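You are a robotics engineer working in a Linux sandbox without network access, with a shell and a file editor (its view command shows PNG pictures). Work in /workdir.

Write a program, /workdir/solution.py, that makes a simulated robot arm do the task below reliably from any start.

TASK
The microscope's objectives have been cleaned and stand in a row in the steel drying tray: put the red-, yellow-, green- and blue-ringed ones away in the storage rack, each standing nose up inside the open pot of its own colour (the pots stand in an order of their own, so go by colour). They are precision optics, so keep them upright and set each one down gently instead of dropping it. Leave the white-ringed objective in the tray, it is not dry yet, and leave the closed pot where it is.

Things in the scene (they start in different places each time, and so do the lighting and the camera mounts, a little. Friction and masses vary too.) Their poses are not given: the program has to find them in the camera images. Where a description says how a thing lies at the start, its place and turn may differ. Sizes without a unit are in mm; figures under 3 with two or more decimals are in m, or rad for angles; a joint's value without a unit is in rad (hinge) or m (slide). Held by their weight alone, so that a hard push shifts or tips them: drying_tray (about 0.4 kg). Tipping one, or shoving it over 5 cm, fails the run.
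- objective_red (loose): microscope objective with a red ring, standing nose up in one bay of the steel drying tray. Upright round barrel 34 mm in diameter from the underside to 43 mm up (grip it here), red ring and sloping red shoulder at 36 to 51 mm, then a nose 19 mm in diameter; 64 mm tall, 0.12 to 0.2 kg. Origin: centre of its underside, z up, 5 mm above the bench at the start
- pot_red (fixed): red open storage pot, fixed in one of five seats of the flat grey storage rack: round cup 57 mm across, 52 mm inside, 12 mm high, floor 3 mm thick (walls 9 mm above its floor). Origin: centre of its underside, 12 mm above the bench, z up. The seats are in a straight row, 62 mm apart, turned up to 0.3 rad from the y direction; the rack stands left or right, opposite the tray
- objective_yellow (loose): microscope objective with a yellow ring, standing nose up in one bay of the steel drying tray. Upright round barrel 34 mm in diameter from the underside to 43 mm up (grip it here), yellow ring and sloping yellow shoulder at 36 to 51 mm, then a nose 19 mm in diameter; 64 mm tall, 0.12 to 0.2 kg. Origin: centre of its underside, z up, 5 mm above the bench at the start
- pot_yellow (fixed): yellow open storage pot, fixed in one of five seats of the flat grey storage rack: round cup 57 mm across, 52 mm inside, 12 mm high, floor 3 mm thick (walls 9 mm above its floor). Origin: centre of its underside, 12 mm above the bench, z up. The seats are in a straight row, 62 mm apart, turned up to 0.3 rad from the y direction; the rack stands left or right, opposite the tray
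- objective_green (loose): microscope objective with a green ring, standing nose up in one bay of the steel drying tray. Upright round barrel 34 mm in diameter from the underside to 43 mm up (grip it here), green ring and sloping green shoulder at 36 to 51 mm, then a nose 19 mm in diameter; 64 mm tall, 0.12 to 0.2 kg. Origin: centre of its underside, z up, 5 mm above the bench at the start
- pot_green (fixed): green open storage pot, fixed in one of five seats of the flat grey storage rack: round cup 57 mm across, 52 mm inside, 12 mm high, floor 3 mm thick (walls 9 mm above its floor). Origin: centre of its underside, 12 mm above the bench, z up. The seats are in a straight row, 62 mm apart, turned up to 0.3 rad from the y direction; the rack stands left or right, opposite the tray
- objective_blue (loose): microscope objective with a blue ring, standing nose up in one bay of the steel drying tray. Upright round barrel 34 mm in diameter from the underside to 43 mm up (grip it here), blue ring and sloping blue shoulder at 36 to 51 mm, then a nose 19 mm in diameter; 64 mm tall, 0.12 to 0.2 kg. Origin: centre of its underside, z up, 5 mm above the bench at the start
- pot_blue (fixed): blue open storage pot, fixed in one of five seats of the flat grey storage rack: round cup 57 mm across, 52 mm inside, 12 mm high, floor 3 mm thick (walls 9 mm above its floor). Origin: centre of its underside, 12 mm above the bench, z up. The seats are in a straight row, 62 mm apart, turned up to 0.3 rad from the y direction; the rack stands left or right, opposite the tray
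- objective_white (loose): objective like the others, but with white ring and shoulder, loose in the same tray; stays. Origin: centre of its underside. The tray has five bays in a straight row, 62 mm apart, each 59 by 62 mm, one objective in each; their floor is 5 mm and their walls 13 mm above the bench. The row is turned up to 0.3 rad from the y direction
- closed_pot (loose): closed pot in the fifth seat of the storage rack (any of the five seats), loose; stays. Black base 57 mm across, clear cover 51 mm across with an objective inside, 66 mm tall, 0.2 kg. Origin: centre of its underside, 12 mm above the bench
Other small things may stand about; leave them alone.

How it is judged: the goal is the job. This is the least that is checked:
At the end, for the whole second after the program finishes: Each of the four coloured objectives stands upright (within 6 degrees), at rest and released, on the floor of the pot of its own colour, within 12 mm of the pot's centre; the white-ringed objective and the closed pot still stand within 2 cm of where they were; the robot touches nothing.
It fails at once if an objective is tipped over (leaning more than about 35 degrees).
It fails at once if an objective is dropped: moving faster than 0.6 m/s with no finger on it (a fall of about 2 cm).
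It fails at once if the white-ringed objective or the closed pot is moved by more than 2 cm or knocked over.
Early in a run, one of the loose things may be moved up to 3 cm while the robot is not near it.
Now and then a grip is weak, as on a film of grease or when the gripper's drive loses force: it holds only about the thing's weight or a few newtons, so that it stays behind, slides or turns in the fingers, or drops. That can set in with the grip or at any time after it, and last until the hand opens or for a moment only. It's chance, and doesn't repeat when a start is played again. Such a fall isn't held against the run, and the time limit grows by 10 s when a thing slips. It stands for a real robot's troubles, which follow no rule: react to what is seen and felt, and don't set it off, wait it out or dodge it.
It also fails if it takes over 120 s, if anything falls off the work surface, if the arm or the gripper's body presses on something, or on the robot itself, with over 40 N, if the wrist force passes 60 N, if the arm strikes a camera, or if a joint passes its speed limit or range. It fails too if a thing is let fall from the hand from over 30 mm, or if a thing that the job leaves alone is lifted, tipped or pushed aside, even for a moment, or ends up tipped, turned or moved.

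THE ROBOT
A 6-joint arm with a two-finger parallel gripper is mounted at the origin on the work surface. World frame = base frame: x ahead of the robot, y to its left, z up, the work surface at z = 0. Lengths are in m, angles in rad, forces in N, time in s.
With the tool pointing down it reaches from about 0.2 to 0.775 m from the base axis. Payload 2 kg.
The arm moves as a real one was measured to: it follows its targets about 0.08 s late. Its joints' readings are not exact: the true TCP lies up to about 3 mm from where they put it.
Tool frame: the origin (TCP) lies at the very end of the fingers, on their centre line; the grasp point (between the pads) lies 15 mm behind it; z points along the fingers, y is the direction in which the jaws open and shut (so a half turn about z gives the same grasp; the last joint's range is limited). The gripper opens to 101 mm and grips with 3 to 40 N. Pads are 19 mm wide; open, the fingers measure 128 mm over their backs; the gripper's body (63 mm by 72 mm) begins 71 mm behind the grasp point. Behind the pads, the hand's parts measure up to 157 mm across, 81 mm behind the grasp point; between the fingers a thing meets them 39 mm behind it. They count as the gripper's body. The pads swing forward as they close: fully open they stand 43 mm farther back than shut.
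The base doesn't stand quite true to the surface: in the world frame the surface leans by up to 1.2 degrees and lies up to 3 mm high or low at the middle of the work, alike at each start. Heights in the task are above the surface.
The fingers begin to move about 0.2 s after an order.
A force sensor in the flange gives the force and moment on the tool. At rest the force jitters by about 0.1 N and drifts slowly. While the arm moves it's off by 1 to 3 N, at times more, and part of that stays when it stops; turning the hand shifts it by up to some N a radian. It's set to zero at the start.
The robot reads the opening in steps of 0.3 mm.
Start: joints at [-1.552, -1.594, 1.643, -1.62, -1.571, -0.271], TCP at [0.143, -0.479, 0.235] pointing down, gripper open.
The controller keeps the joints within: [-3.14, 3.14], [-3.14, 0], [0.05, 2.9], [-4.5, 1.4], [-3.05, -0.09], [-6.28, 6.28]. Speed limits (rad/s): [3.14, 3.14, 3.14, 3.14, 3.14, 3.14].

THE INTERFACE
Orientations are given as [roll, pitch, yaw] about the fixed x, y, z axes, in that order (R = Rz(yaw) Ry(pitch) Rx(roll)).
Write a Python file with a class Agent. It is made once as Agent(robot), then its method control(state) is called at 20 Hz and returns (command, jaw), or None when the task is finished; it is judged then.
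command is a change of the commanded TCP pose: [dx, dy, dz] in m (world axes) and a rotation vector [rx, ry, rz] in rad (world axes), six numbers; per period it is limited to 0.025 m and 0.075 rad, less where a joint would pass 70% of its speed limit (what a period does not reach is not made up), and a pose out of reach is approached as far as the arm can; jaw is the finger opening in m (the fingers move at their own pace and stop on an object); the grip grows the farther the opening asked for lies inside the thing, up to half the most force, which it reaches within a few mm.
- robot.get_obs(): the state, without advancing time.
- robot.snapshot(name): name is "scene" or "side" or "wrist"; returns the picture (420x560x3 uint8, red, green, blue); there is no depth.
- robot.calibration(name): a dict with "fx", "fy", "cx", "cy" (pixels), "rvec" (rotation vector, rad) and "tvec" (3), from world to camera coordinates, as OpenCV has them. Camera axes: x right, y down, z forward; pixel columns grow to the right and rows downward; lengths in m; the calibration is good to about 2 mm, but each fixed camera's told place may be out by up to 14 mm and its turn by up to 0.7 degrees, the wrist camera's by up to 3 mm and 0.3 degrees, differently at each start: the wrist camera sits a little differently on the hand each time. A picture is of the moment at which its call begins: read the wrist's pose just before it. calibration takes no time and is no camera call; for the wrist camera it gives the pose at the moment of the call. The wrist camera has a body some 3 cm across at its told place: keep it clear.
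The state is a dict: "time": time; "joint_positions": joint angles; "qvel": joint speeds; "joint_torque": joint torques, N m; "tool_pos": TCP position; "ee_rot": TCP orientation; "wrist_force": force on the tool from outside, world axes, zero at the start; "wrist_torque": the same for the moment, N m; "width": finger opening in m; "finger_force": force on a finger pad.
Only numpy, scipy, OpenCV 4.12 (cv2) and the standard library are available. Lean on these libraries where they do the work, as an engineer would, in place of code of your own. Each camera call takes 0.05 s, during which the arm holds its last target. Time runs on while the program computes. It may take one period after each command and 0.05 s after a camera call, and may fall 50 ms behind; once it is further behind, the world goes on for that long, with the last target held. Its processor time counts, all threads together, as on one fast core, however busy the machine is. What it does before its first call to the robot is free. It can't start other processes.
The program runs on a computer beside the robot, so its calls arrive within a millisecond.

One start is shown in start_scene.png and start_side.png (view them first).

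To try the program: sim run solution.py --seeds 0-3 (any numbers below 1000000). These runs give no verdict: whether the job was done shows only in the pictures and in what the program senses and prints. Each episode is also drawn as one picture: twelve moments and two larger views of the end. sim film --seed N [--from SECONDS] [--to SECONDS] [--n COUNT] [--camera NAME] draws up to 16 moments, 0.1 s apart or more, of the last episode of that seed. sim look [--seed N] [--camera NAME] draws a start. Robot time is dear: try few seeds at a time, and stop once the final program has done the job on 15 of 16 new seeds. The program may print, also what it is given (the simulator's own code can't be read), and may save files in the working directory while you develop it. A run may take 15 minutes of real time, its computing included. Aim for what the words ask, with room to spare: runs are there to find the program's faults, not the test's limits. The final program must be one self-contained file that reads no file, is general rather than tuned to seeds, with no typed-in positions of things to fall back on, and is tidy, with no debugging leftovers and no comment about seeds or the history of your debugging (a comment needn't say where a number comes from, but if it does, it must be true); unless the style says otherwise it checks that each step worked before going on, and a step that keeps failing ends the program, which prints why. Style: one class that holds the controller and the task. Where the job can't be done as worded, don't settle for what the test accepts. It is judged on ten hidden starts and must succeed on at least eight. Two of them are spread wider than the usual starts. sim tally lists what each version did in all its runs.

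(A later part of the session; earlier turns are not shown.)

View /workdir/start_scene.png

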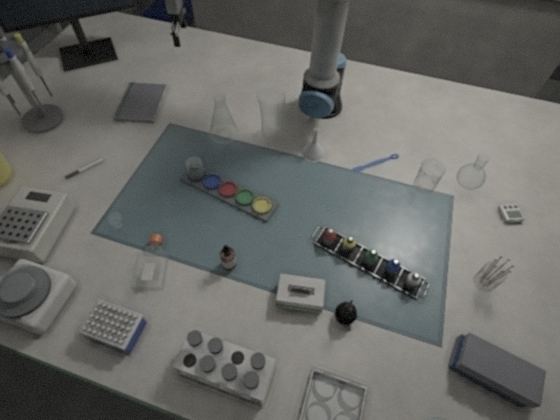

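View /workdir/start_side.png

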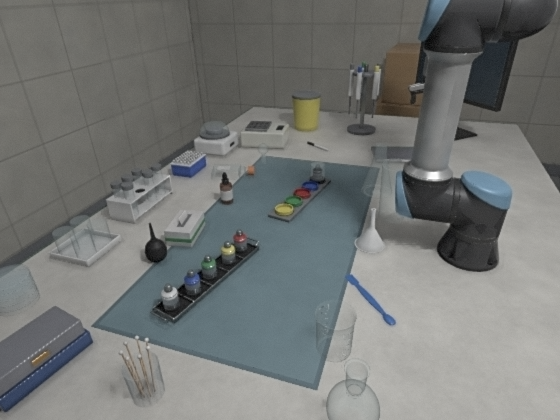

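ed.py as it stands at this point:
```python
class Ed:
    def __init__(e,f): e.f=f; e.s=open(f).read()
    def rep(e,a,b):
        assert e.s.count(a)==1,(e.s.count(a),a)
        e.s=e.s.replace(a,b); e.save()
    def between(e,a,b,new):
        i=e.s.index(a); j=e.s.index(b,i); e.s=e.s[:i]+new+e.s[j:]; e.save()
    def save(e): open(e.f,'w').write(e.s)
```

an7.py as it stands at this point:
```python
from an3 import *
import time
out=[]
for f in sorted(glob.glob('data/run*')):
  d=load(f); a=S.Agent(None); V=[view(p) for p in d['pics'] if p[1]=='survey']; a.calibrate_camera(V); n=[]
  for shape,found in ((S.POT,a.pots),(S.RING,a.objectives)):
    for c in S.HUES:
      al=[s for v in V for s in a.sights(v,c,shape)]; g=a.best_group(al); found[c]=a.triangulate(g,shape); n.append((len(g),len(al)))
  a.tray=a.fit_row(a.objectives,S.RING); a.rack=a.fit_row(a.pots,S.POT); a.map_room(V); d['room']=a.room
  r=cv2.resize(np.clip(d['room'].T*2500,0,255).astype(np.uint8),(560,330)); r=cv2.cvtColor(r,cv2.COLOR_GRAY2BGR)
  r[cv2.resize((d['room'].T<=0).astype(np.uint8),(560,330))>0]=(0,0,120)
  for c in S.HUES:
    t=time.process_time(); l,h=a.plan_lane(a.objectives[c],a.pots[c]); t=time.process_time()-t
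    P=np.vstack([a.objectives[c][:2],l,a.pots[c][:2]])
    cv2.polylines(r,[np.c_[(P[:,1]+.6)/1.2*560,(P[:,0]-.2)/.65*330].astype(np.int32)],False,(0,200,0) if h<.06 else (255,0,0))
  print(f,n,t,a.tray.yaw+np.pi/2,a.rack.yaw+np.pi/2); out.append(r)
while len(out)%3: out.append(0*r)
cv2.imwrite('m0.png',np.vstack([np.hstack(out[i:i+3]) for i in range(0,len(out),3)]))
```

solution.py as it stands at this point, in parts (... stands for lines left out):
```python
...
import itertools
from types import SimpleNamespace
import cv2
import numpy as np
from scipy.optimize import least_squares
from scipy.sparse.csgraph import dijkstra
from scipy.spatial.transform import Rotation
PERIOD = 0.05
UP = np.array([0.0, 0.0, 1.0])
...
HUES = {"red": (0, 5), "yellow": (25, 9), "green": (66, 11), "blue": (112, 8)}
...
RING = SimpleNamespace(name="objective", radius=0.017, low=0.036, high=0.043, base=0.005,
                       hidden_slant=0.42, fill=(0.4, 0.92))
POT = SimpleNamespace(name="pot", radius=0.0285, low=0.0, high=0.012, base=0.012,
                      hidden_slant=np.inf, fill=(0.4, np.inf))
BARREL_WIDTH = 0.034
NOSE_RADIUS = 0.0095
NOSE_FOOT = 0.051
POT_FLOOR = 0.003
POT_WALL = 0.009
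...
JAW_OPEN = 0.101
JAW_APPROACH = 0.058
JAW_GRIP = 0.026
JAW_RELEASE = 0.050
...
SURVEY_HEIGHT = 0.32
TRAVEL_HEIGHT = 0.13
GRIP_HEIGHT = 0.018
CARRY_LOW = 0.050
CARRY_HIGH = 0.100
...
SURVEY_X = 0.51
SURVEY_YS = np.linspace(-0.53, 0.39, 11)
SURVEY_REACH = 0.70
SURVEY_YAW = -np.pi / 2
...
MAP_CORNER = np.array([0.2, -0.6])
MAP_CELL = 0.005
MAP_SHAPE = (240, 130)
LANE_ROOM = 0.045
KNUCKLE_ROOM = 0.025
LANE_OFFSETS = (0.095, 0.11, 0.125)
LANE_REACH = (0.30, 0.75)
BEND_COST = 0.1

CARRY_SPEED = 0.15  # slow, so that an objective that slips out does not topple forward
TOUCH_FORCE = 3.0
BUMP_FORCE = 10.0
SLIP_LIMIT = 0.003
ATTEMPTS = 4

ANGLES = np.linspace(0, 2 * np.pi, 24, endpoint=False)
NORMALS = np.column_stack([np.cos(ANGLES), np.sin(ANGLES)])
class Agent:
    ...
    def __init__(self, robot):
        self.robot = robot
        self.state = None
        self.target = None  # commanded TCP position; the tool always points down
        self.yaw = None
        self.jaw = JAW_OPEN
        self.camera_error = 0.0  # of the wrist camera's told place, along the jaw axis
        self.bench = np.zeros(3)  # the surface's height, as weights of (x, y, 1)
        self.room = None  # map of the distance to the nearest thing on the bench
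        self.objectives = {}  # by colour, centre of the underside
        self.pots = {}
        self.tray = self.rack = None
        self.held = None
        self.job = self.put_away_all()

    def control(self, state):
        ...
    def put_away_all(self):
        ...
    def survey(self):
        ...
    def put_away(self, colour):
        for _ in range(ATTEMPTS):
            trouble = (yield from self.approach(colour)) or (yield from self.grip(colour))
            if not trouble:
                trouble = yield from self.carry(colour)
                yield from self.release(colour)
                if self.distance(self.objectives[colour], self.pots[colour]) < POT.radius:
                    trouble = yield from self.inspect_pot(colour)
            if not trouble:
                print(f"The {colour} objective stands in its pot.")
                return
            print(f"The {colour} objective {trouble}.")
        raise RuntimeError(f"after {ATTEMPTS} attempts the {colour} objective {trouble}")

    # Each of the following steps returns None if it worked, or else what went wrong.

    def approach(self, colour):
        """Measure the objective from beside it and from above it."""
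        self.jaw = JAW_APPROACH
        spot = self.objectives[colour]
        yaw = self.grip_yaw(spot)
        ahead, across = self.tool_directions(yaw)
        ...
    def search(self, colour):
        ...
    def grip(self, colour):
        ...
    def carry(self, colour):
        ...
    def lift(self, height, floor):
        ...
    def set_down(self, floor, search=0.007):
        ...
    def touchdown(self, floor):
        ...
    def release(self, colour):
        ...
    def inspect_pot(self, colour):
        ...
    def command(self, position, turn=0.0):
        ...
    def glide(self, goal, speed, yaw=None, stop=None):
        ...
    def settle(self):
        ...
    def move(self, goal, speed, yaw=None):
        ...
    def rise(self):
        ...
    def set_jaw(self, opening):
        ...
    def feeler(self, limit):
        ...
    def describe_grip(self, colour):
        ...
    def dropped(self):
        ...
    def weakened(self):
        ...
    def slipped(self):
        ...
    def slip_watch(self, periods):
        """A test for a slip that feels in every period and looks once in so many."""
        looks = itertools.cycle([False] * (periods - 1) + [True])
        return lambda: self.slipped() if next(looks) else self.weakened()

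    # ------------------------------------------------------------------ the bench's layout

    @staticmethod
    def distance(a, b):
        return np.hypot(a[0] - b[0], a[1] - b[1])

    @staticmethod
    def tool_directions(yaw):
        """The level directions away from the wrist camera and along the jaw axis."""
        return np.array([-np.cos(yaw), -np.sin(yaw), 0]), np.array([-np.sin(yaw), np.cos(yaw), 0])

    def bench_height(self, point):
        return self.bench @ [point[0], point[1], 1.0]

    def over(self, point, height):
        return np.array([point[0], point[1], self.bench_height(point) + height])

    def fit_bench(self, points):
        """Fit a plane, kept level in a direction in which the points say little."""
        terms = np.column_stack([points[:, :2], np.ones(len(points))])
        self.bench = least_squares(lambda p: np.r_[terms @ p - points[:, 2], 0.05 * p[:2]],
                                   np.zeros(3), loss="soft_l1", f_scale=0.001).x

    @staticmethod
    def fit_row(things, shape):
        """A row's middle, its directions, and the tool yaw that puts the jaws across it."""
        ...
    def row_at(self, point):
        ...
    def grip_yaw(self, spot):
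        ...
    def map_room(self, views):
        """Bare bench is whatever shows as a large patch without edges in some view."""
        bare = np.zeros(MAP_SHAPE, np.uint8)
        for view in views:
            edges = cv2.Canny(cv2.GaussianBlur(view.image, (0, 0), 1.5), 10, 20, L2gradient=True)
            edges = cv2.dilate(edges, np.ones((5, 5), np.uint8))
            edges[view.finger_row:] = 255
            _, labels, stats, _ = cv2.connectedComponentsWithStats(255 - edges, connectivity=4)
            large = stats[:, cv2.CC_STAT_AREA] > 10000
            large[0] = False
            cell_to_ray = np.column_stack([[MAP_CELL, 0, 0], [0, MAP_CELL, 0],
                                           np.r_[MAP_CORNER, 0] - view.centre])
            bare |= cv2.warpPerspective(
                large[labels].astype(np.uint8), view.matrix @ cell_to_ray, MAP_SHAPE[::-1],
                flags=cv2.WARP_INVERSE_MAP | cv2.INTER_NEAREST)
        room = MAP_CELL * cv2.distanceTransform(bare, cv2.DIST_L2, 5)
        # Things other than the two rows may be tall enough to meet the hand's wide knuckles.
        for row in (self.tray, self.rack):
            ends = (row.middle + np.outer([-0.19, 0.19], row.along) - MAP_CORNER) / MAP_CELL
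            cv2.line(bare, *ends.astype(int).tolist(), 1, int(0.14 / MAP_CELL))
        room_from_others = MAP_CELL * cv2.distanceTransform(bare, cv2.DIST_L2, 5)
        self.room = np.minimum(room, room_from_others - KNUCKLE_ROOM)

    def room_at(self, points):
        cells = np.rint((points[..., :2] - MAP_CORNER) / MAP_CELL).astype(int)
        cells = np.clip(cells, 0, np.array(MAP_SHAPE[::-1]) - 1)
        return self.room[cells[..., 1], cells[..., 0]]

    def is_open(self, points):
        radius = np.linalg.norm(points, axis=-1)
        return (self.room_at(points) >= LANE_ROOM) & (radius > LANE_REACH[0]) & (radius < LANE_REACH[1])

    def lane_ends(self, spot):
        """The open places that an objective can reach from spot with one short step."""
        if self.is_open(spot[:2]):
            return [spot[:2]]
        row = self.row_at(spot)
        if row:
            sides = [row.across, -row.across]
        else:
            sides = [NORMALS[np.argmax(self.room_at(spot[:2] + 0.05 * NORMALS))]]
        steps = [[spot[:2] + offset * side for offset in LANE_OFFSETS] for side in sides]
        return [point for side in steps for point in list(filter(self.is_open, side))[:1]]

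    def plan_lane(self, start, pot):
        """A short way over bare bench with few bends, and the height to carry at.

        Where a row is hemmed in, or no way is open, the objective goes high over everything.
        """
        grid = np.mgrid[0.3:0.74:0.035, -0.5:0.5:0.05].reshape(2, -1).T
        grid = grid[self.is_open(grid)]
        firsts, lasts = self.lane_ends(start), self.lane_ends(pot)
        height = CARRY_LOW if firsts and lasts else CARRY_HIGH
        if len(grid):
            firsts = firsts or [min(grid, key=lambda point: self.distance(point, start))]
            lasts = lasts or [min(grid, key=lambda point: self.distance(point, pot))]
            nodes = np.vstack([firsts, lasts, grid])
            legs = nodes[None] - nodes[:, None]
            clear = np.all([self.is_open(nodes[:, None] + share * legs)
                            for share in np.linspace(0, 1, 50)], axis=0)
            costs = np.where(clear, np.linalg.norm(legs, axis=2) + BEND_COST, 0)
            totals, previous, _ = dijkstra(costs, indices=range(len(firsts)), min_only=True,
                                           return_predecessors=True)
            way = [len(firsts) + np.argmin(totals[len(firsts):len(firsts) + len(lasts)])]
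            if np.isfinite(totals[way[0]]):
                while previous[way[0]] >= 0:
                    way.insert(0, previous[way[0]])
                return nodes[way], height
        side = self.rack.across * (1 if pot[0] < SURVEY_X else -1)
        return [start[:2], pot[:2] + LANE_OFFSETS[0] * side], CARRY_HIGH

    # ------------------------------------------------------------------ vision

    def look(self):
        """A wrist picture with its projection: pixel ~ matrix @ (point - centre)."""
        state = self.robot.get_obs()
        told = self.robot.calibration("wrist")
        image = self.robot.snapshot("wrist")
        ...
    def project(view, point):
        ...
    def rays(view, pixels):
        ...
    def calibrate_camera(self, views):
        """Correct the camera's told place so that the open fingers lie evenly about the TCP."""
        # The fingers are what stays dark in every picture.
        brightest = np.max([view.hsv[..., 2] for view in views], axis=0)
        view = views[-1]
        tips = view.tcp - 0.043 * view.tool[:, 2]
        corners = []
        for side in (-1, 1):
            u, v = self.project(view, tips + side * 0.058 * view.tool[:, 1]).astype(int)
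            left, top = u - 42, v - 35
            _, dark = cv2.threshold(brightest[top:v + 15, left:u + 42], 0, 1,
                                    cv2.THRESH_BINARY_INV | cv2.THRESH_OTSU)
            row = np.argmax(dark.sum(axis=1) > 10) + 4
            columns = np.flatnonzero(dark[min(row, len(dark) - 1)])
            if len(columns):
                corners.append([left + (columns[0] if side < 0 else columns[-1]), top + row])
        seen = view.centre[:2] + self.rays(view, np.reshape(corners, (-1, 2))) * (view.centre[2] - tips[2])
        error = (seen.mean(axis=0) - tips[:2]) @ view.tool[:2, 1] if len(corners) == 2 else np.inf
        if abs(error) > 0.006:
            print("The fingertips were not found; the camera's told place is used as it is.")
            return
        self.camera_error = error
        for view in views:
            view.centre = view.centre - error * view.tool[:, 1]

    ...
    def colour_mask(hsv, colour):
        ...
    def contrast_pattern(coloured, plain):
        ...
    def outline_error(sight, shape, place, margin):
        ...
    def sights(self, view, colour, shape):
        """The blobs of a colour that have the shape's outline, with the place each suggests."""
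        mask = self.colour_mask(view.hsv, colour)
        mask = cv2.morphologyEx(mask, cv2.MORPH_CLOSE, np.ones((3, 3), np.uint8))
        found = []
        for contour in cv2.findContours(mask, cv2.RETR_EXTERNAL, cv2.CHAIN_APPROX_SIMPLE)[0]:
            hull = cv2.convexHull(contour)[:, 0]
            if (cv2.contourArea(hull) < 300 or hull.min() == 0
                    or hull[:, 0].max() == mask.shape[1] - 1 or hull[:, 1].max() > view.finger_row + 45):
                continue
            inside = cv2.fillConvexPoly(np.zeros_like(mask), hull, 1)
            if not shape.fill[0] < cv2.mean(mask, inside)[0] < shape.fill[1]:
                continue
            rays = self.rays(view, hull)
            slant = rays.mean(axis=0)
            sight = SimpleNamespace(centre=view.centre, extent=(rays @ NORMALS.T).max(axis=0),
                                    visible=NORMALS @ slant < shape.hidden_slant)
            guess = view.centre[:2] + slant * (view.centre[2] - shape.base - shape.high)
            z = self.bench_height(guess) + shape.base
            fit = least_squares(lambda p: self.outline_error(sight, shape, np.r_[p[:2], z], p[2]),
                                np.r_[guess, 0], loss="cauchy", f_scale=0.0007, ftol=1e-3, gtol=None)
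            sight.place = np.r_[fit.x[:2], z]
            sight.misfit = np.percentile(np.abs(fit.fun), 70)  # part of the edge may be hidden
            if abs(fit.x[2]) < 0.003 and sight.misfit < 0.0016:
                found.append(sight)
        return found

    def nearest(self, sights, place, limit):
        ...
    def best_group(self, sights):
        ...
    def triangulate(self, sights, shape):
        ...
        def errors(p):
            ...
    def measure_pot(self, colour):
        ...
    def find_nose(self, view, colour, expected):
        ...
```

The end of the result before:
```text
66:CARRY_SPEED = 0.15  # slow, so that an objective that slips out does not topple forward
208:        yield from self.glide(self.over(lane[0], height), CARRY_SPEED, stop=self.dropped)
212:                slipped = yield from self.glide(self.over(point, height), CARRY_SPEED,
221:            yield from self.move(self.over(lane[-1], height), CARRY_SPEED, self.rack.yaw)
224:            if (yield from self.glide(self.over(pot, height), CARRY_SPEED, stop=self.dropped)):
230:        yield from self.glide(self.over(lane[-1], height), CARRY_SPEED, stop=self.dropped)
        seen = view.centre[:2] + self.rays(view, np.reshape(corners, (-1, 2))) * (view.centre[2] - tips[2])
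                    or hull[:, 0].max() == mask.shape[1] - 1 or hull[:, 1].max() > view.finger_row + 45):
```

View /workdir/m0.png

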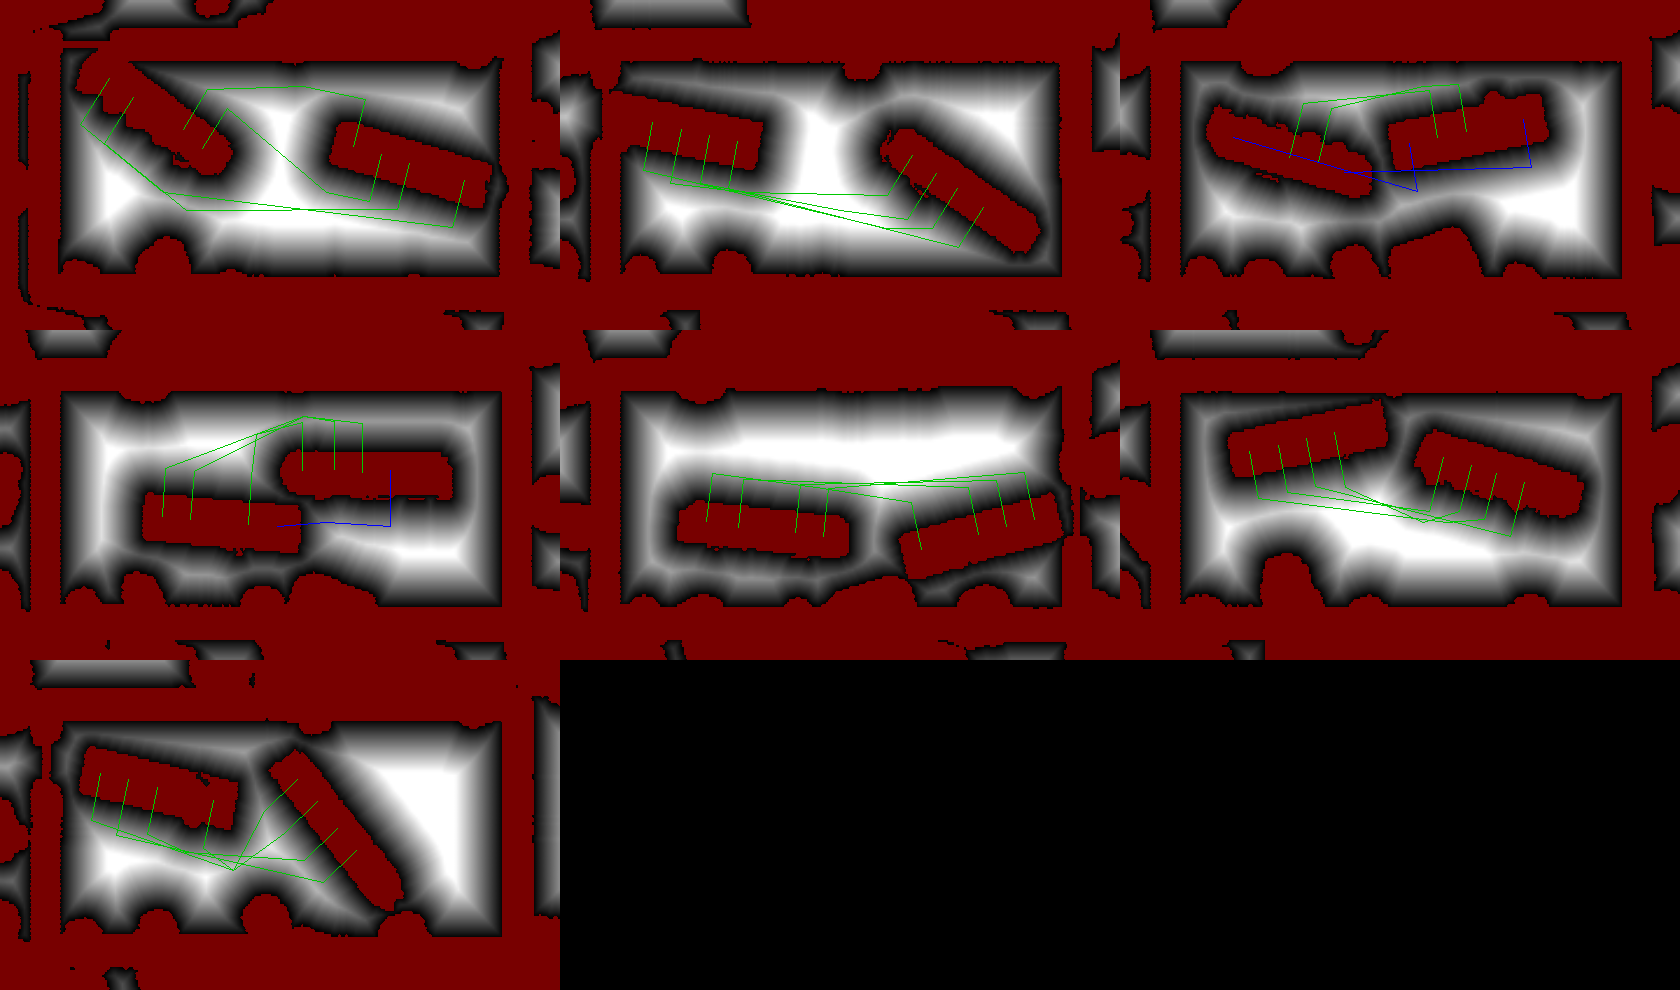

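```bash
cd /workdir; python3 - <<'E'
from ed import Ed
e=Ed('solution.py')
e.between("    def plan_lane(self","    # ------------------------------------------------------------------ vision",'''    def plan_lane(self, start, pot):
        """A short way with few bends from beside start to beside pot, and the height to carry at.

        It is low if bare bench leads all the way. Otherwise it is high, and crosses the rows as
        briefly as it can while keeping away from other things.
        """
        firsts, lasts = self.lane_ends(start), self.lane_ends(pot)
        hemmed_in = not (firsts and lasts)
        inward = self.rack.across * (1 if pot[0] < SURVEY_X else -1)
        firsts = firsts or [start[:2]]
        lasts = lasts or [pot[:2] + LANE_OFFSETS[0] * inward]
        grid = np.mgrid[0.3:0.74:0.035, -0.5:0.5:0.05].reshape(2, -1).T
        nodes = np.vstack([firsts, lasts, grid[self.is_open(grid)]])
        legs = nodes[None] - nodes[:, None]
        blocked = np.zeros(legs.shape[:2])
        for share in np.linspace(0, 1, 50):
            points = nodes[:, None] + share * legs
            blocked += 1.0 * ~self.is_open(points)
            blocked += 10.0 * (self.read_map(self.room_from_others, points) < LANE_ROOM)
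        costs = np.linalg.norm(legs, axis=2) * (1 + blocked) + BEND_COST + BLOCK_COST * (blocked > 0)
        totals, previous, _ = dijkstra(costs, indices=range(len(firsts)), min_only=True,
                                       return_predecessors=True)
        way = [len(firsts) + np.argmin(totals[len(firsts):len(firsts) + len(lasts)])]
        while previous[way[0]] >= 0:
            way.insert(0, previous[way[0]])
        return nodes[way], CARRY_HIGH if hemmed_in or blocked[way[:-1], way[1:]].any() else CARRY_LOW

''')
e.rep("BEND_COST = 0.1\n","BEND_COST = 0.1  # in metres of detour\nBLOCK_COST = 0.5\n")
e.rep('''        room_from_others = MAP_CELL * cv2.distanceTransform(bare, cv2.DIST_L2, 5)
        self.room = np.minimum(room, room_from_others - KNUCKLE_ROOM)
''','''        self.room_from_others = MAP_CELL * cv2.distanceTransform(bare, cv2.DIST_L2, 5) - KNUCKLE_ROOM
        self.room = np.minimum(room, self.room_from_others)
''')
e.between("    def room_at(self","    def lane_ends",'''    @staticmethod
    def read_map(values, points):
        cells = np.rint((points[..., :2] - MAP_CORNER) / MAP_CELL).astype(int)
        cells = np.clip(cells, 0, np.array(MAP_SHAPE[::-1]) - 1)
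        return values[cells[..., 1], cells[..., 0]]

    def room_at(self, points):
        return self.read_map(self.room, points)

    def is_open(self, points):
        radius = np.linalg.norm(points, axis=-1)
        in_reach = (radius > LANE_REACH[0]) & (radius < LANE_REACH[1])
        return in_reach & (self.room_at(points) >= LANE_ROOM)

''')
e.rep("        self.objectives = {}","        self.room_from_others = None  # the same, leaving out the tray and the rack\n        self.objectives = {}")
e.between("        seen = view.centre[:2] + self.rays(view, np.reshape","        if abs(error) > 0.006",'''        error = np.inf
        if len(corners) == 2:
            middle = self.rays(view, corners).mean(axis=0) * (view.centre[2] - tips[2])
            error = (view.centre[:2] + middle - tips[:2]) @ view.tool[:2, 1]
''')
e.rep('''            if (cv2.contourArea(hull) < 300 or hull.min() == 0
                    or hull[:, 0].max() == mask.shape[1] - 1 or hull[:, 1].max() > view.finger_row + 45):
''','''            right, bottom = hull.max(axis=0)
            cut_off = hull.min() == 0 or right == mask.shape[1] - 1 or bottom > view.finger_row + 45
            if cut_off or cv2.contourArea(hull) < 300:
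''')
e.rep('''        trouble = yield from self.carry(colour)''','''        trouble = yield from self.carry(colour)''')
e.rep('''    # Each of the following steps returns None if it worked, or else what went wrong.
''','''    # approach, grip, carry and inspect_pot return None if they worked, or else what went wrong.
''')
e.rep("A short way with few","A short way with few")
E
python3 an7.py | cut -c1-140; cat solution.py
```

View /workdir/m0.png

```text
data/run_14712317_31382.pkl [(3, 3), (4, 4), (2, 2), (3, 3), (4, 4), (3, 3), (4, 4), (3, 3)] 0.026498420000000023 -0.5928732227020266 -0.278
data/run_14865468_18300.pkl [(3, 3), (3, 3), (4, 4), (4, 4), (4, 4), (4, 4), (3, 3), (3, 3)] 0.026520489999999786 -0.5966839826981083 -0.199
data/run_14873276_18303.pkl [(4, 4), (3, 3), (4, 4), (3, 3), (3, 3), (4, 4), (4, 4), (3, 3)] 0.01273775999999982 -0.2702102580974908 0.18831
data/run_14878022_18304.pkl [(3, 3), (3, 3), (3, 3), (3, 3), (3, 3), (4, 4), (3, 3), (4, 4)] 0.017774312000000236 0.00021979838084051906 -0.
data/run_14880928_18301.pkl [(3, 3), (4, 4), (2, 2), (3, 3), (4, 4), (3, 3), (3, 3), (4, 4)] 0.021885177000000144 -0.1154116942165726 0.2416
data/run_15022016_15203.pkl [(3, 3), (4, 4), (3, 3), (4, 4), (3, 3), (3, 3), (4, 4), (3, 3)] 0.016262132000000484 -0.2760439374667527 0.2003
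data/run_15044862_15204.pkl [(3, 3), (3, 3), (3, 3), (3, 3), (3, 3), (4, 4), (4, 4), (3, 3)] 0.019491354999999544 -0.8413614525672872 -0.225
"""Put the four coloured microscope objectives away, each in the pot of its colour.

The wrist camera surveys the bench once, then measures each objective and pot again from
close by. An objective is gripped across its row, carried low over bare bench, lowered until
the wrist feels the pot's floor, released, and checked in a last picture. If it slips on the
way, it is set down and gripped afresh.
"""
import itertools
from types import SimpleNamespace

import cv2
import numpy as np
from scipy.optimize import least_squares
from scipy.sparse.csgraph import dijkstra
from scipy.spatial.transform import Rotation

PERIOD = 0.05
UP = np.array([0.0, 0.0, 1.0])
# OpenCV hue (0 to 180) of each colour and its tolerance; red's is narrow to keep orange out.
HUES = {"red": (0, 5), "yellow": (25, 9), "green": (66, 11), "blue": (112, 8)}

# The coloured cylinder of each thing: radius and heights above the thing's underside, and
# the height of that underside above the bench. Seen at a slant (horizontal run per unit of
# descent) beyond hidden_slant, the far edge lies behind the objective's nose. Fill is the
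# coloured share of the area within the outline.
RING = SimpleNamespace(name="objective", radius=0.017, low=0.036, high=0.043, base=0.005,
                       hidden_slant=0.42, fill=(0.4, 0.92))
POT = SimpleNamespace(name="pot", radius=0.0285, low=0.0, high=0.012, base=0.012,
                      hidden_slant=np.inf, fill=(0.4, np.inf))
BARREL_WIDTH = 0.034
NOSE_RADIUS = 0.0095
NOSE_FOOT = 0.051
POT_FLOOR = 0.003
POT_WALL = 0.009

# Jaw openings.
JAW_OPEN = 0.101
JAW_APPROACH = 0.058
JAW_GRIP = 0.026
JAW_RELEASE = 0.050

# Heights: of the TCP above the bench, of the TCP above a held objective's underside, and of
# that underside above the bench, over bare bench or over everything in the rows.
SURVEY_HEIGHT = 0.32
TRAVEL_HEIGHT = 0.13
GRIP_HEIGHT = 0.018
CARRY_LOW = 0.050
CARRY_HIGH = 0.100

# The survey runs along y through the middle of the arm's reach.
SURVEY_X = 0.51
SURVEY_YS = np.linspace(-0.53, 0.39, 11)
SURVEY_REACH = 0.70
SURVEY_YAW = -np.pi / 2

# Map of the bare bench, indexed [y, x], and the room that a carried objective needs on it.
MAP_CORNER = np.array([0.2, -0.6])
MAP_CELL = 0.005
MAP_SHAPE = (240, 130)
LANE_ROOM = 0.045
KNUCKLE_ROOM = 0.025
LANE_OFFSETS = (0.095, 0.11, 0.125)
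LANE_REACH = (0.30, 0.75)
BEND_COST = 0.1  # in metres of detour
BLOCK_COST = 0.5

CARRY_SPEED = 0.15  # slow, so that an objective that slips out does not topple forward
TOUCH_FORCE = 3.0
BUMP_FORCE = 10.0
SLIP_LIMIT = 0.003
ATTEMPTS = 4

ANGLES = np.linspace(0, 2 * np.pi, 24, endpoint=False)
NORMALS = np.column_stack([np.cos(ANGLES), np.sin(ANGLES)])


class Agent:
    """The task is a generator that yields one arm command per control period."""

    def __init__(self, robot):
        self.robot = robot
        self.state = None
        self.target = None  # commanded TCP position; the tool always points down
        self.yaw = None
        self.jaw = JAW_OPEN
        self.camera_error = 0.0  # of the wrist camera's told place, along the jaw axis
        self.bench = np.zeros(3)  # the surface's height, as weights of (x, y, 1)
        self.room = None  # map of the distance to the nearest thing on the bench
        self.room_from_others = None  # the same, leaving out the tray and the rack
        self.objectives = {}  # by colour, centre of the underside
        self.pots = {}
        self.tray = self.rack = None
        self.held = None
        self.job = self.put_away_all()

    def control(self, state):
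        self.state = state
        try:
            return next(self.job), self.jaw
        except StopIteration:
            print("Done: all four objectives stand in their pots.")
        except RuntimeError as reason:
            print(f"Stopped: {reason}.")
        return None

    # ------------------------------------------------------------------ the task

    def put_away_all(self):
        self.target = np.array(self.state["tool_pos"], float)
        self.yaw = float(self.state["ee_rot"][2])
        yield from self.survey()
        for colour in sorted(HUES, key=lambda name: -self.objectives[name][1]):
            yield from self.put_away(colour)

    def survey(self):
        """Find the pots, the objectives, the bench's slope and its bare parts."""
        yield from self.glide(np.r_[self.target[:2], SURVEY_HEIGHT], 0.3)
        views = []
        for y in SURVEY_YS:
            x = min(SURVEY_X, np.sqrt(SURVEY_REACH ** 2 - y ** 2))
            yield from self.move([x, y, SURVEY_HEIGHT], 0.4, SURVEY_YAW)
            views.append(self.look())
        self.calibrate_camera(views)
        surface = []
        for shape, found in ((POT, self.pots), (RING, self.objectives)):
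            for colour in HUES:
                sights = self.best_group(
                    [s for view in views for s in self.sights(view, colour, shape)])
                if not sights:
                    raise RuntimeError(f"the {colour} {shape.name} is nowhere to be seen")
                found[colour] = self.triangulate(sights, shape)
                surface.append(found[colour] - shape.base * UP)
        self.fit_bench(np.array(surface))
        for pot in self.pots.values():
            pot[2] = self.bench_height(pot) + POT.base
        self.tray = self.fit_row(self.objectives, RING)
        self.rack = self.fit_row(self.pots, POT)
        self.map_room(views)

    def put_away(self, colour):
        for _ in range(ATTEMPTS):
            trouble = (yield from self.approach(colour)) or (yield from self.grip(colour))
            if not trouble:
                trouble = yield from self.carry(colour)
                yield from self.release(colour)
                if self.distance(self.objectives[colour], self.pots[colour]) < POT.radius:
                    trouble = yield from self.inspect_pot(colour)
            if not trouble:
                print(f"The {colour} objective stands in its pot.")
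                return
            print(f"The {colour} objective {trouble}.")
        raise RuntimeError(f"after {ATTEMPTS} attempts the {colour} objective {trouble}")

    # approach, grip, carry and inspect_pot return None if they worked, or else what went wrong.

    def approach(self, colour):
        """Measure the objective from beside it and from above it."""
        self.jaw = JAW_APPROACH
        spot = self.objectives[colour]
        yaw = self.grip_yaw(spot)
        ahead, across = self.tool_directions(yaw)
        aside = 0.02 * ahead + 0.09 * across * (1 if spot[0] < SURVEY_X else -1)
        yield from self.move(self.over(spot + aside, TRAVEL_HEIGHT), 0.4, yaw)
        first = self.nearest(self.sights(self.look(), colour, RING), spot, 0.06)
        if first:
            spot = first.place
        yield from self.move(self.over(spot, TRAVEL_HEIGHT), 0.3)
        second = self.nearest(self.sights(self.look(), colour, RING), spot, 0.01)
        if not second:
            yield from self.search(colour)
            return "was not seen standing where it was expected"
        self.objectives[colour] = self.triangulate([first, second], RING) if first else second.place
        return None

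    def search(self, colour):
        """Look for a lost objective from higher up."""
        spot = self.objectives[colour]
        place = self.over([min(spot[0], SURVEY_X + 0.05), spot[1] - 0.03], 0.25)
        yield from self.glide(self.over(self.target, 0.2), 0.3)
        yield from self.move(place, 0.3, SURVEY_YAW)
        sight = self.nearest(self.sights(self.look(), colour, RING), spot, 0.3)
        if sight:
            self.objectives[colour] = sight.place

    def grip(self, colour):
        spot = self.objectives[colour]
        yield from self.glide(spot + 0.085 * UP, 0.2, self.grip_yaw(spot))
        yield from self.settle()
        if (yield from self.glide(spot + GRIP_HEIGHT * UP, 0.08, stop=self.feeler(BUMP_FORCE))):
            yield from self.rise()
            return "could not be reached: the fingers met something"
        yield from self.settle()
        yield from self.set_jaw(JAW_GRIP)
        self.held = self.describe_grip(colour)
        if self.held is None:
            yield from self.release(colour)
            self.objectives[colour] = spot
            return "was not gripped properly"
        return None

    def carry(self, colour):
        """Take the held objective to its pot. If it slips, set it down at the next safe place."""
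        start = self.objectives[colour]
        lane, height = self.plan_lane(start, self.pots[colour])
        height += GRIP_HEIGHT
        if not (yield from self.lift(height, start[2])):
            return "slipped as it was lifted"

        # Between a row and the lane there is no level place, so only a fall stops the move.
        yield from self.glide(self.over(lane[0], height), CARRY_SPEED, stop=self.dropped)
        slipped = self.slipped()
        for point in lane[1:]:
            if not slipped:
                slipped = yield from self.glide(self.over(point, height), CARRY_SPEED,
                                                self.rack.yaw, stop=self.slip_watch(5))
        slipped = slipped or self.slipped()
        if self.dropped() or (slipped and self.room_at(self.target) > BARREL_WIDTH):
            yield from self.set_down(self.bench_height(self.target))
            return "slipped on the way"

        # A landing as high as the rim is only trusted once the pot has been measured again.
        for tolerance in (POT_WALL - 0.003, POT_WALL):
            yield from self.move(self.over(lane[-1], height), CARRY_SPEED, self.rack.yaw)
            pot = self.measure_pot(colour)
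            floor = pot[2] + POT_FLOOR
            if (yield from self.glide(self.over(pot, height), CARRY_SPEED, stop=self.dropped)):
                return "fell on the way"
            if (yield from self.set_down(floor)) < tolerance:
                return None
            if not (yield from self.lift(height, floor)):
                return "slipped above its pot"
        yield from self.glide(self.over(lane[-1], height), CARRY_SPEED, stop=self.dropped)
        yield from self.set_down(self.bench_height(self.target))
        return "did not go down into its pot"

    def lift(self, height, floor):
        """Lift the held objective off a floor; if it slips, put it back and return False."""
        stopped = yield from self.glide(self.over(self.target, height), 0.08, stop=self.slip_watch(3))
        if stopped or self.slipped():
            yield from self.set_down(floor, search=0.001)
            return False
        return True

    def set_down(self, floor, search=0.007):
        """Lower the held objective until it touches, at most search below the expected floor.

        Returns how far above that floor it landed.
        """
        yield from self.settle()
        self.slipped()
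        x, y, z = self.target
        near = self.touchdown(floor) + POT_WALL + 0.005
        bumped = self.feeler(BUMP_FORCE)
        if z > near:
            yield from self.glide([x, y, near], 0.08, stop=lambda: bumped() or self.dropped())
            yield from self.settle()
        self.slipped()
        touched = self.feeler(TOUCH_FORCE)
        while not (touched() or bumped()):
            gap = self.target[2] - self.touchdown(floor)
            if gap < -search or self.dropped():
                return 0.0
            yield self.command(self.target - UP * PERIOD * (0.02 if gap > 0.005 else 0.006))
        yield self.command(np.array([x, y, self.state["tool_pos"][2]]))
        self.slipped()
        return self.target[2] - self.touchdown(floor)

    def touchdown(self, floor):
        """The TCP's height at which the held objective meets a floor."""
        return floor + GRIP_HEIGHT + self.held.sag

    def release(self, colour):
        self.objectives[colour] = self.over(self.target, 0.0)
        self.held = None
        yield from self.set_jaw(JAW_RELEASE)
        yield from self.rise()

    def inspect_pot(self, colour):
        """Check from above that the objective's nose stands over the middle of its pot."""
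        pot = self.pots[colour]
        ahead, across = self.tool_directions(self.yaw)
        for shift in (0.05 * ahead, 0.05 * ahead - 0.04 * across):
            yield from self.move(self.over(pot + shift, TRAVEL_HEIGHT), 0.3)
            nose = self.find_nose(self.look(), colour, pot + (POT_FLOOR + NOSE_FOOT) * UP)
            if nose is not None and self.distance(nose, pot) < 0.011:
                return None
        return "was not seen standing in its pot"

    # ------------------------------------------------------------------ motion and touch

    def command(self, position, turn=0.0):
        step = np.r_[position - self.target, 0.0, 0.0, turn]
        self.target = position
        self.yaw += turn
        return step

    def glide(self, goal, speed, yaw=None, stop=None):
        """Move in a straight line with soft ramps; True if stop() ended the move early."""
        shift = np.asarray(goal, float) - self.target
        turn = 0.0 if yaw is None else yaw - self.yaw
        duration = max(np.linalg.norm(shift) / speed, abs(turn) / 0.8)
        shares = np.convolve(np.ones(int(duration / PERIOD) + 1), np.hanning(9)[1:-1])
        for share in shares / shares.sum():
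            if stop and stop():
                return True
            yield self.command(self.target + share * shift, share * turn)
        return False

    def settle(self):
        """Wait until the arm stands still at its target."""
        for _ in range(20):
            yield np.zeros(6)
            error = np.linalg.norm(self.state["tool_pos"] - self.target)
            if error < 0.001 and np.abs(self.state["qvel"]).max() < 0.015:
                return
        # The arm did not get there (at the end of its reach): go on from where it is.
        self.target = np.array(self.state["tool_pos"], float)

    def move(self, goal, speed, yaw=None):
        yield from self.glide(goal, speed, yaw)
< truncated lines 328-378 >
...], held.colour)
        match = cv2.matchTemplate(mask.astype(np.float32), held.pattern, cv2.TM_CCORR)
        _, score, _, (_, top) = cv2.minMaxLoc(match)
        if score < 0.5:
            return True
        held.sag = (top - held.top) / held.scale
        return abs(held.sag) > SLIP_LIMIT or self.weakened()

    def slip_watch(self, periods):
        """A test for a slip that feels in every period and looks once in so many."""
        looks = itertools.cycle([False] * (periods - 1) + [True])
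        return lambda: self.slipped() if next(looks) else self.weakened()

    # ------------------------------------------------------------------ the bench's layout

    @staticmethod
    def distance(a, b):
        return np.hypot(a[0] - b[0], a[1] - b[1])

    @staticmethod
    def tool_directions(yaw):
        """The level directions away from the wrist camera and along the jaw axis."""
        return np.array([-np.cos(yaw), -np.sin(yaw), 0]), np.array([-np.sin(yaw), np.cos(yaw), 0])

    def bench_height(self, point):
        return self.bench @ [point[0], point[1], 1.0]

    def over(self, point, height):
        return np.array([point[0], point[1], self.bench_height(point) + height])

    def fit_bench(self, points):
        """Fit a plane, kept level in a direction in which the points say little."""
        terms = np.column_stack([points[:, :2], np.ones(len(points))])
        self.bench = least_squares(lambda p: np.r_[terms @ p - points[:, 2], 0.05 * p[:2]],
                                   np.zeros(3), loss="soft_l1", f_scale=0.001).x

    @staticmethod
    def fit_row(things, shape):
        """A row's middle, its directions, and the tool yaw that puts the jaws across it."""
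        points = np.array(list(things.values()))[:, :2]
        middle = points.mean(axis=0)
        along = np.linalg.svd(points - middle)[2][0]
        along *= -np.sign(along[1])
        across = np.array([-along[1], along[0]])
        if np.abs((points - middle) @ across).max() > 0.035:
            raise RuntimeError(f"the things taken for {shape.name}s do not stand in a row")
        return SimpleNamespace(middle=middle, along=along, across=across,
                               yaw=np.arctan2(along[1], along[0]))

    def row_at(self, point):
        for row in (self.tray, self.rack):
            offset = point[:2] - row.middle
            if abs(offset @ row.across) < 0.035 and abs(offset @ row.along) < 0.18:
                return row
        return None

    def grip_yaw(self, spot):
        """Across the row, or for an objective on the open bench wherever the fingers have room."""
        row = self.row_at(spot)
        if row:
            return row.yaw
        yaws = SURVEY_YAW + np.array([0, 1, -1, 2, -2, 3, -3]) * np.pi / 7
        fingers = 0.04 * np.column_stack([-np.sin(yaws), np.cos(yaws)])
        room = np.minimum(self.room_at(spot[:2] + fingers), self.room_at(spot[:2] - fingers))
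        return yaws[np.argmax(np.minimum(room, 0.02))]

    def map_room(self, views):
        """Bare bench is whatever shows as a large patch without edges in some view."""
        bare = np.zeros(MAP_SHAPE, np.uint8)
        for view in views:
            edges = cv2.Canny(cv2.GaussianBlur(view.image, (0, 0), 1.5), 10, 20, L2gradient=True)
            edges = cv2.dilate(edges, np.ones((5, 5), np.uint8))
            edges[view.finger_row:] = 255
            _, labels, stats, _ = cv2.connectedComponentsWithStats(255 - edges, connectivity=4)
            large = stats[:, cv2.CC_STAT_AREA] > 10000
            large[0] = False
            cell_to_ray = np.column_stack([[MAP_CELL, 0, 0], [0, MAP_CELL, 0],
                                           np.r_[MAP_CORNER, 0] - view.centre])
            bare |= cv2.warpPerspective(
                large[labels].astype(np.uint8), view.matrix @ cell_to_ray, MAP_SHAPE[::-1],
                flags=cv2.WARP_INVERSE_MAP | cv2.INTER_NEAREST)
        room = MAP_CELL * cv2.distanceTransform(bare, cv2.DIST_L2, 5)
        # Things other than the two rows may be tall enough to meet the hand's wide knuckles.
        for row in (self.tray, self.rack):
            ends = (row.middle + np.outer([-0.19, 0.19], row.along) - MAP_CORNER) / MAP_CELL
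            cv2.line(bare, *ends.astype(int).tolist(), 1, int(0.14 / MAP_CELL))
        self.room_from_others = MAP_CELL * cv2.distanceTransform(bare, cv2.DIST_L2, 5) - KNUCKLE_ROOM
        self.room = np.minimum(room, self.room_from_others)

    @staticmethod
    def read_map(values, points):
        cells = np.rint((points[..., :2] - MAP_CORNER) / MAP_CELL).astype(int)
        cells = np.clip(cells, 0, np.array(MAP_SHAPE[::-1]) - 1)
        return values[cells[..., 1], cells[..., 0]]

    def room_at(self, points):
        return self.read_map(self.room, points)

    def is_open(self, points):
        radius = np.linalg.norm(points, axis=-1)
        in_reach = (radius > LANE_REACH[0]) & (radius < LANE_REACH[1])
        return in_reach & (self.room_at(points) >= LANE_ROOM)

    def lane_ends(self, spot):
        """The open places that an objective can reach from spot with one short step."""
        if self.is_open(spot[:2]):
            return [spot[:2]]
        row = self.row_at(spot)
        if row:
            sides = [row.across, -row.across]
        else:
            sides = [NORMALS[np.argmax(self.room_at(spot[:2] + 0.05 * NORMALS))]]
        steps = [[spot[:2] + offset * side for offset in LANE_OFFSETS] for side in sides]
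        return [point for side in steps for point in list(filter(self.is_open, side))[:1]]

    def plan_lane(self, start, pot):
        """A short way with few bends from beside start to beside pot, and the height to carry at.

        It is low if bare bench leads all the way. Otherwise it is high, and crosses the rows as
        briefly as it can while keeping away from other things.
        """
        firsts, lasts = self.lane_ends(start), self.lane_ends(pot)
        hemmed_in = not (firsts and lasts)
        inward = self.rack.across * (1 if pot[0] < SURVEY_X else -1)
        firsts = firsts or [start[:2]]
        lasts = lasts or [pot[:2] + LANE_OFFSETS[0] * inward]
        grid = np.mgrid[0.3:0.74:0.035, -0.5:0.5:0.05].reshape(2, -1).T
        nodes = np.vstack([firsts, lasts, grid[self.is_open(grid)]])
        legs = nodes[None] - nodes[:, None]
        blocked = np.zeros(legs.shape[:2])
        for share in np.linspace(0, 1, 50):
            points = nodes[:, None] + share * legs
            blocked += 1.0 * ~self.is_open(points)
            blocked += 10.0 * (self.read_map(self.room_from_others, points) < LANE_ROOM)
        costs = np.linalg.norm(legs, axis=2) * (1 + blocked) + BEND_COST + BLOCK_COST * (blocked > 0)
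        totals, previous, _ = dijkstra(costs, indices=range(len(firsts)), min_only=True,
                                       return_predecessors=True)
        way = [len(firsts) + np.argmin(totals[len(firsts):len(firsts) + len(lasts)])]
        while previous[way[0]] >= 0:
            way.insert(0, previous[way[0]])
        return nodes[way], CARRY_HIGH if hemmed_in or blocked[way[:-1], way[1:]].any() else CARRY_LOW

    # ------------------------------------------------------------------ vision

    def look(self):
        """A wrist picture with its projection: pixel ~ matrix @ (point - centre)."""
        state = self.robot.get_obs()
        told = self.robot.calibration("wrist")
        image = self.robot.snapshot("wrist")
        rotation = Rotation.from_rotvec(told["rvec"]).as_matrix()
        tool = Rotation.from_euler("xyz", state["ee_rot"]).as_matrix()
        lens = np.array([[told["fx"], 0, told["cx"]], [0, told["fy"], told["cy"]], [0, 0, 1]])
        return SimpleNamespace(
            image=image, hsv=cv2.cvtColor(cv2.GaussianBlur(image, (0, 0), 0.8), cv2.COLOR_RGB2HSV),
            matrix=lens @ rotation, tcp=state["tool_pos"], tool=tool,
            centre=-rotation.T @ told["tvec"] - self.camera_error * tool[:, 1],
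            finger_row=272 if state["width"] > 0.1 else 225)

    @staticmethod
    def project(view, point):
        pixel = view.matrix @ (point - view.centre)
        return pixel[:2] / pixel[2]

    @staticmethod
    def rays(view, pixels):
        """The rays through pixels, as their horizontal run per unit of descent."""
        rays = np.column_stack([pixels, np.ones(len(pixels))]) @ np.linalg.inv(view.matrix).T
        return rays[:, :2] / -rays[:, 2:]

    def calibrate_camera(self, views):
        """Correct the camera's told place so that the open fingers lie evenly about the TCP."""
        # The fingers are what stays dark in every picture.
        brightest = np.max([view.hsv[..., 2] for view in views], axis=0)
        view = views[-1]
        tips = view.tcp - 0.043 * view.tool[:, 2]
        corners = []
        for side in (-1, 1):
            u, v = self.project(view, tips + side * 0.058 * view.tool[:, 1]).astype(int)
            left, top = u - 42, v - 35
            _, dark = cv2.threshold(brightest[top:v + 15, left:u + 42], 0, 1,
                                    cv2.THRESH_BINARY_INV | cv2.THRESH_OTSU)
            row = np.argmax(dark.sum(axis=1) > 10) + 4
            columns = np.flatnonzero(dark[min(row, len(dark) - 1)])
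            if len(columns):
                corners.append([left + (columns[0] if side < 0 else columns[-1]), top + row])
        error = np.inf
        if len(corners) == 2:
            middle = self.rays(view, corners).mean(axis=0) * (view.centre[2] - tips[2])
            error = (view.centre[:2] + middle - tips[:2]) @ view.tool[:2, 1]
        if abs(error) > 0.006:
            print("The fingertips were not found; the camera's told place is used as it is.")
            return
        self.camera_error = error
        for view in views:
            view.centre = view.centre - error * view.tool[:, 1]

    @staticmethod
    def colour_mask(hsv, colour):
        hue, tolerance = HUES[colour]
        hue_error = np.abs((hsv[..., 0].astype(np.int16) - hue + 90) % 180 - 90)
        return ((hue_error <= tolerance) & (hsv[..., 1] > 60) & (hsv[..., 2] > 35)).astype(np.uint8)

    @staticmethod
    def contrast_pattern(coloured, plain):
        """A kernel that scores 1 on a colour mask that is set in one area and clear in the other."""
        return np.float32(coloured / max(coloured.sum(), 1) - plain / max(plain.sum(), 1))

    @staticmethod
    def outline_error(sight, shape, place, margin):
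        """How far a blob's outline lies outside that of the shape at place, in each direction."""
        depth = sight.centre[2] - place[2] - shape.high
        top = NORMALS @ (place[:2] - sight.centre[:2]) + shape.radius + margin
        bottom = top * depth / (depth + shape.high - shape.low)
        return (sight.extent * depth - np.maximum(top, bottom))[sight.visible]

    def sights(self, view, colour, shape):
        """The blobs of a colour that have the shape's outline, with the place each suggests."""
        mask = self.colour_mask(view.hsv, colour)
        mask = cv2.morphologyEx(mask, cv2.MORPH_CLOSE, np.ones((3, 3), np.uint8))
        found = []
        for contour in cv2.findContours(mask, cv2.RETR_EXTERNAL, cv2.CHAIN_APPROX_SIMPLE)[0]:
            hull = cv2.convexHull(contour)[:, 0]
            right, bottom = hull.max(axis=0)
            cut_off = hull.min() == 0 or right == mask.shape[1] - 1 or bottom > view.finger_row + 45
            if cut_off or cv2.contourArea(hull) < 300:
                continue
            inside = cv2.fillConvexPoly(np.zeros_like(mask), hull, 1)
            if not shape.fill[0] < cv2.mean(mask, inside)[0] < shape.fill[1]:
                continue
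            rays = self.rays(view, hull)
            slant = rays.mean(axis=0)
            sight = SimpleNamespace(centre=view.centre, extent=(rays @ NORMALS.T).max(axis=0),
                                    visible=NORMALS @ slant < shape.hidden_slant)
            guess = view.centre[:2] + slant * (view.centre[2] - shape.base - shape.high)
            z = self.bench_height(guess) + shape.base
            fit = least_squares(lambda p: self.outline_error(sight, shape, np.r_[p[:2], z], p[2]),
                                np.r_[guess, 0], loss="cauchy", f_scale=0.0007, ftol=1e-3, gtol=None)
            sight.place = np.r_[fit.x[:2], z]
            sight.misfit = np.percentile(np.abs(fit.fun), 70)  # part of the edge may be hidden
            if abs(fit.x[2]) < 0.003 and sight.misfit < 0.0016:
                found.append(sight)
        return found

    def nearest(self, sights, place, limit):
        near = [sight for sight in sights if self.distance(sight.place, place) < limit]
        return min(near, key=lambda sight: self.distance(sight.place, place), default=None)

    def best_group(self, sights):
        """The sights that agree on one place, preferring many and well-fitting ones."""
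        groups = [[s for s in sights if self.distance(s.place, seed.place) < 0.008] for seed in sights]
        return max(groups, key=lambda group: sum(1 / (s.misfit + 0.0003) for s in group), default=[])

    def triangulate(self, sights, shape):
        """The place that fits all sights; their assumed height counts only where they say little."""
        guess = np.mean([sight.place for sight in sights], axis=0)

        def errors(p):
            outlines = [self.outline_error(sight, shape, p[:3], p[3]) for sight in sights]
            return np.concatenate(outlines + [[0.1 * (p[2] - guess[2])]])
        return least_squares(errors, np.r_[guess, 0], loss="cauchy", f_scale=0.0007,
                             ftol=1e-5, gtol=None).x[:3]

    def measure_pot(self, colour):
        """Refine the pot's place from close by, if it shows well enough."""
        sight = self.nearest(self.sights(self.look(), colour, POT), self.pots[colour], 0.008)
        if sight and sight.misfit < 0.001:
            self.pots[colour] = sight.place
        return self.pots[colour]

    def find_nose(self, view, colour, expected):
        """The place of a grey nose amid a coloured shoulder near the expected one, or None."""
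        pixel = self.project(view, expected)
        scale = np.linalg.norm(self.project(view, expected + 0.001 * view.tool[:, 1]) - pixel) * 1e3
        size = int(RING.radius * scale)
        radius = np.hypot(*np.mgrid[-size:size + 1, -size:size + 1]) / scale
        nose = radius < NOSE_RADIUS - 0.001
        shoulder = (radius > NOSE_RADIUS + 0.001) & (radius < RING.radius - 0.002)
        score = cv2.filter2D(self.colour_mask(view.hsv, colour), cv2.CV_32F,
                             self.contrast_pattern(shoulder, nose))
        near = cv2.circle(np.zeros(score.shape, np.uint8), tuple(map(int, pixel)),
                          int(POT.radius * scale), 1, cv2.FILLED)
        _, best, _, peak = cv2.minMaxLoc(score, near)
        if best < 0.45:
            return None
        return view.centre[:2] + self.rays(view, [peak])[0] * (view.centre[2] - expected[2])
```

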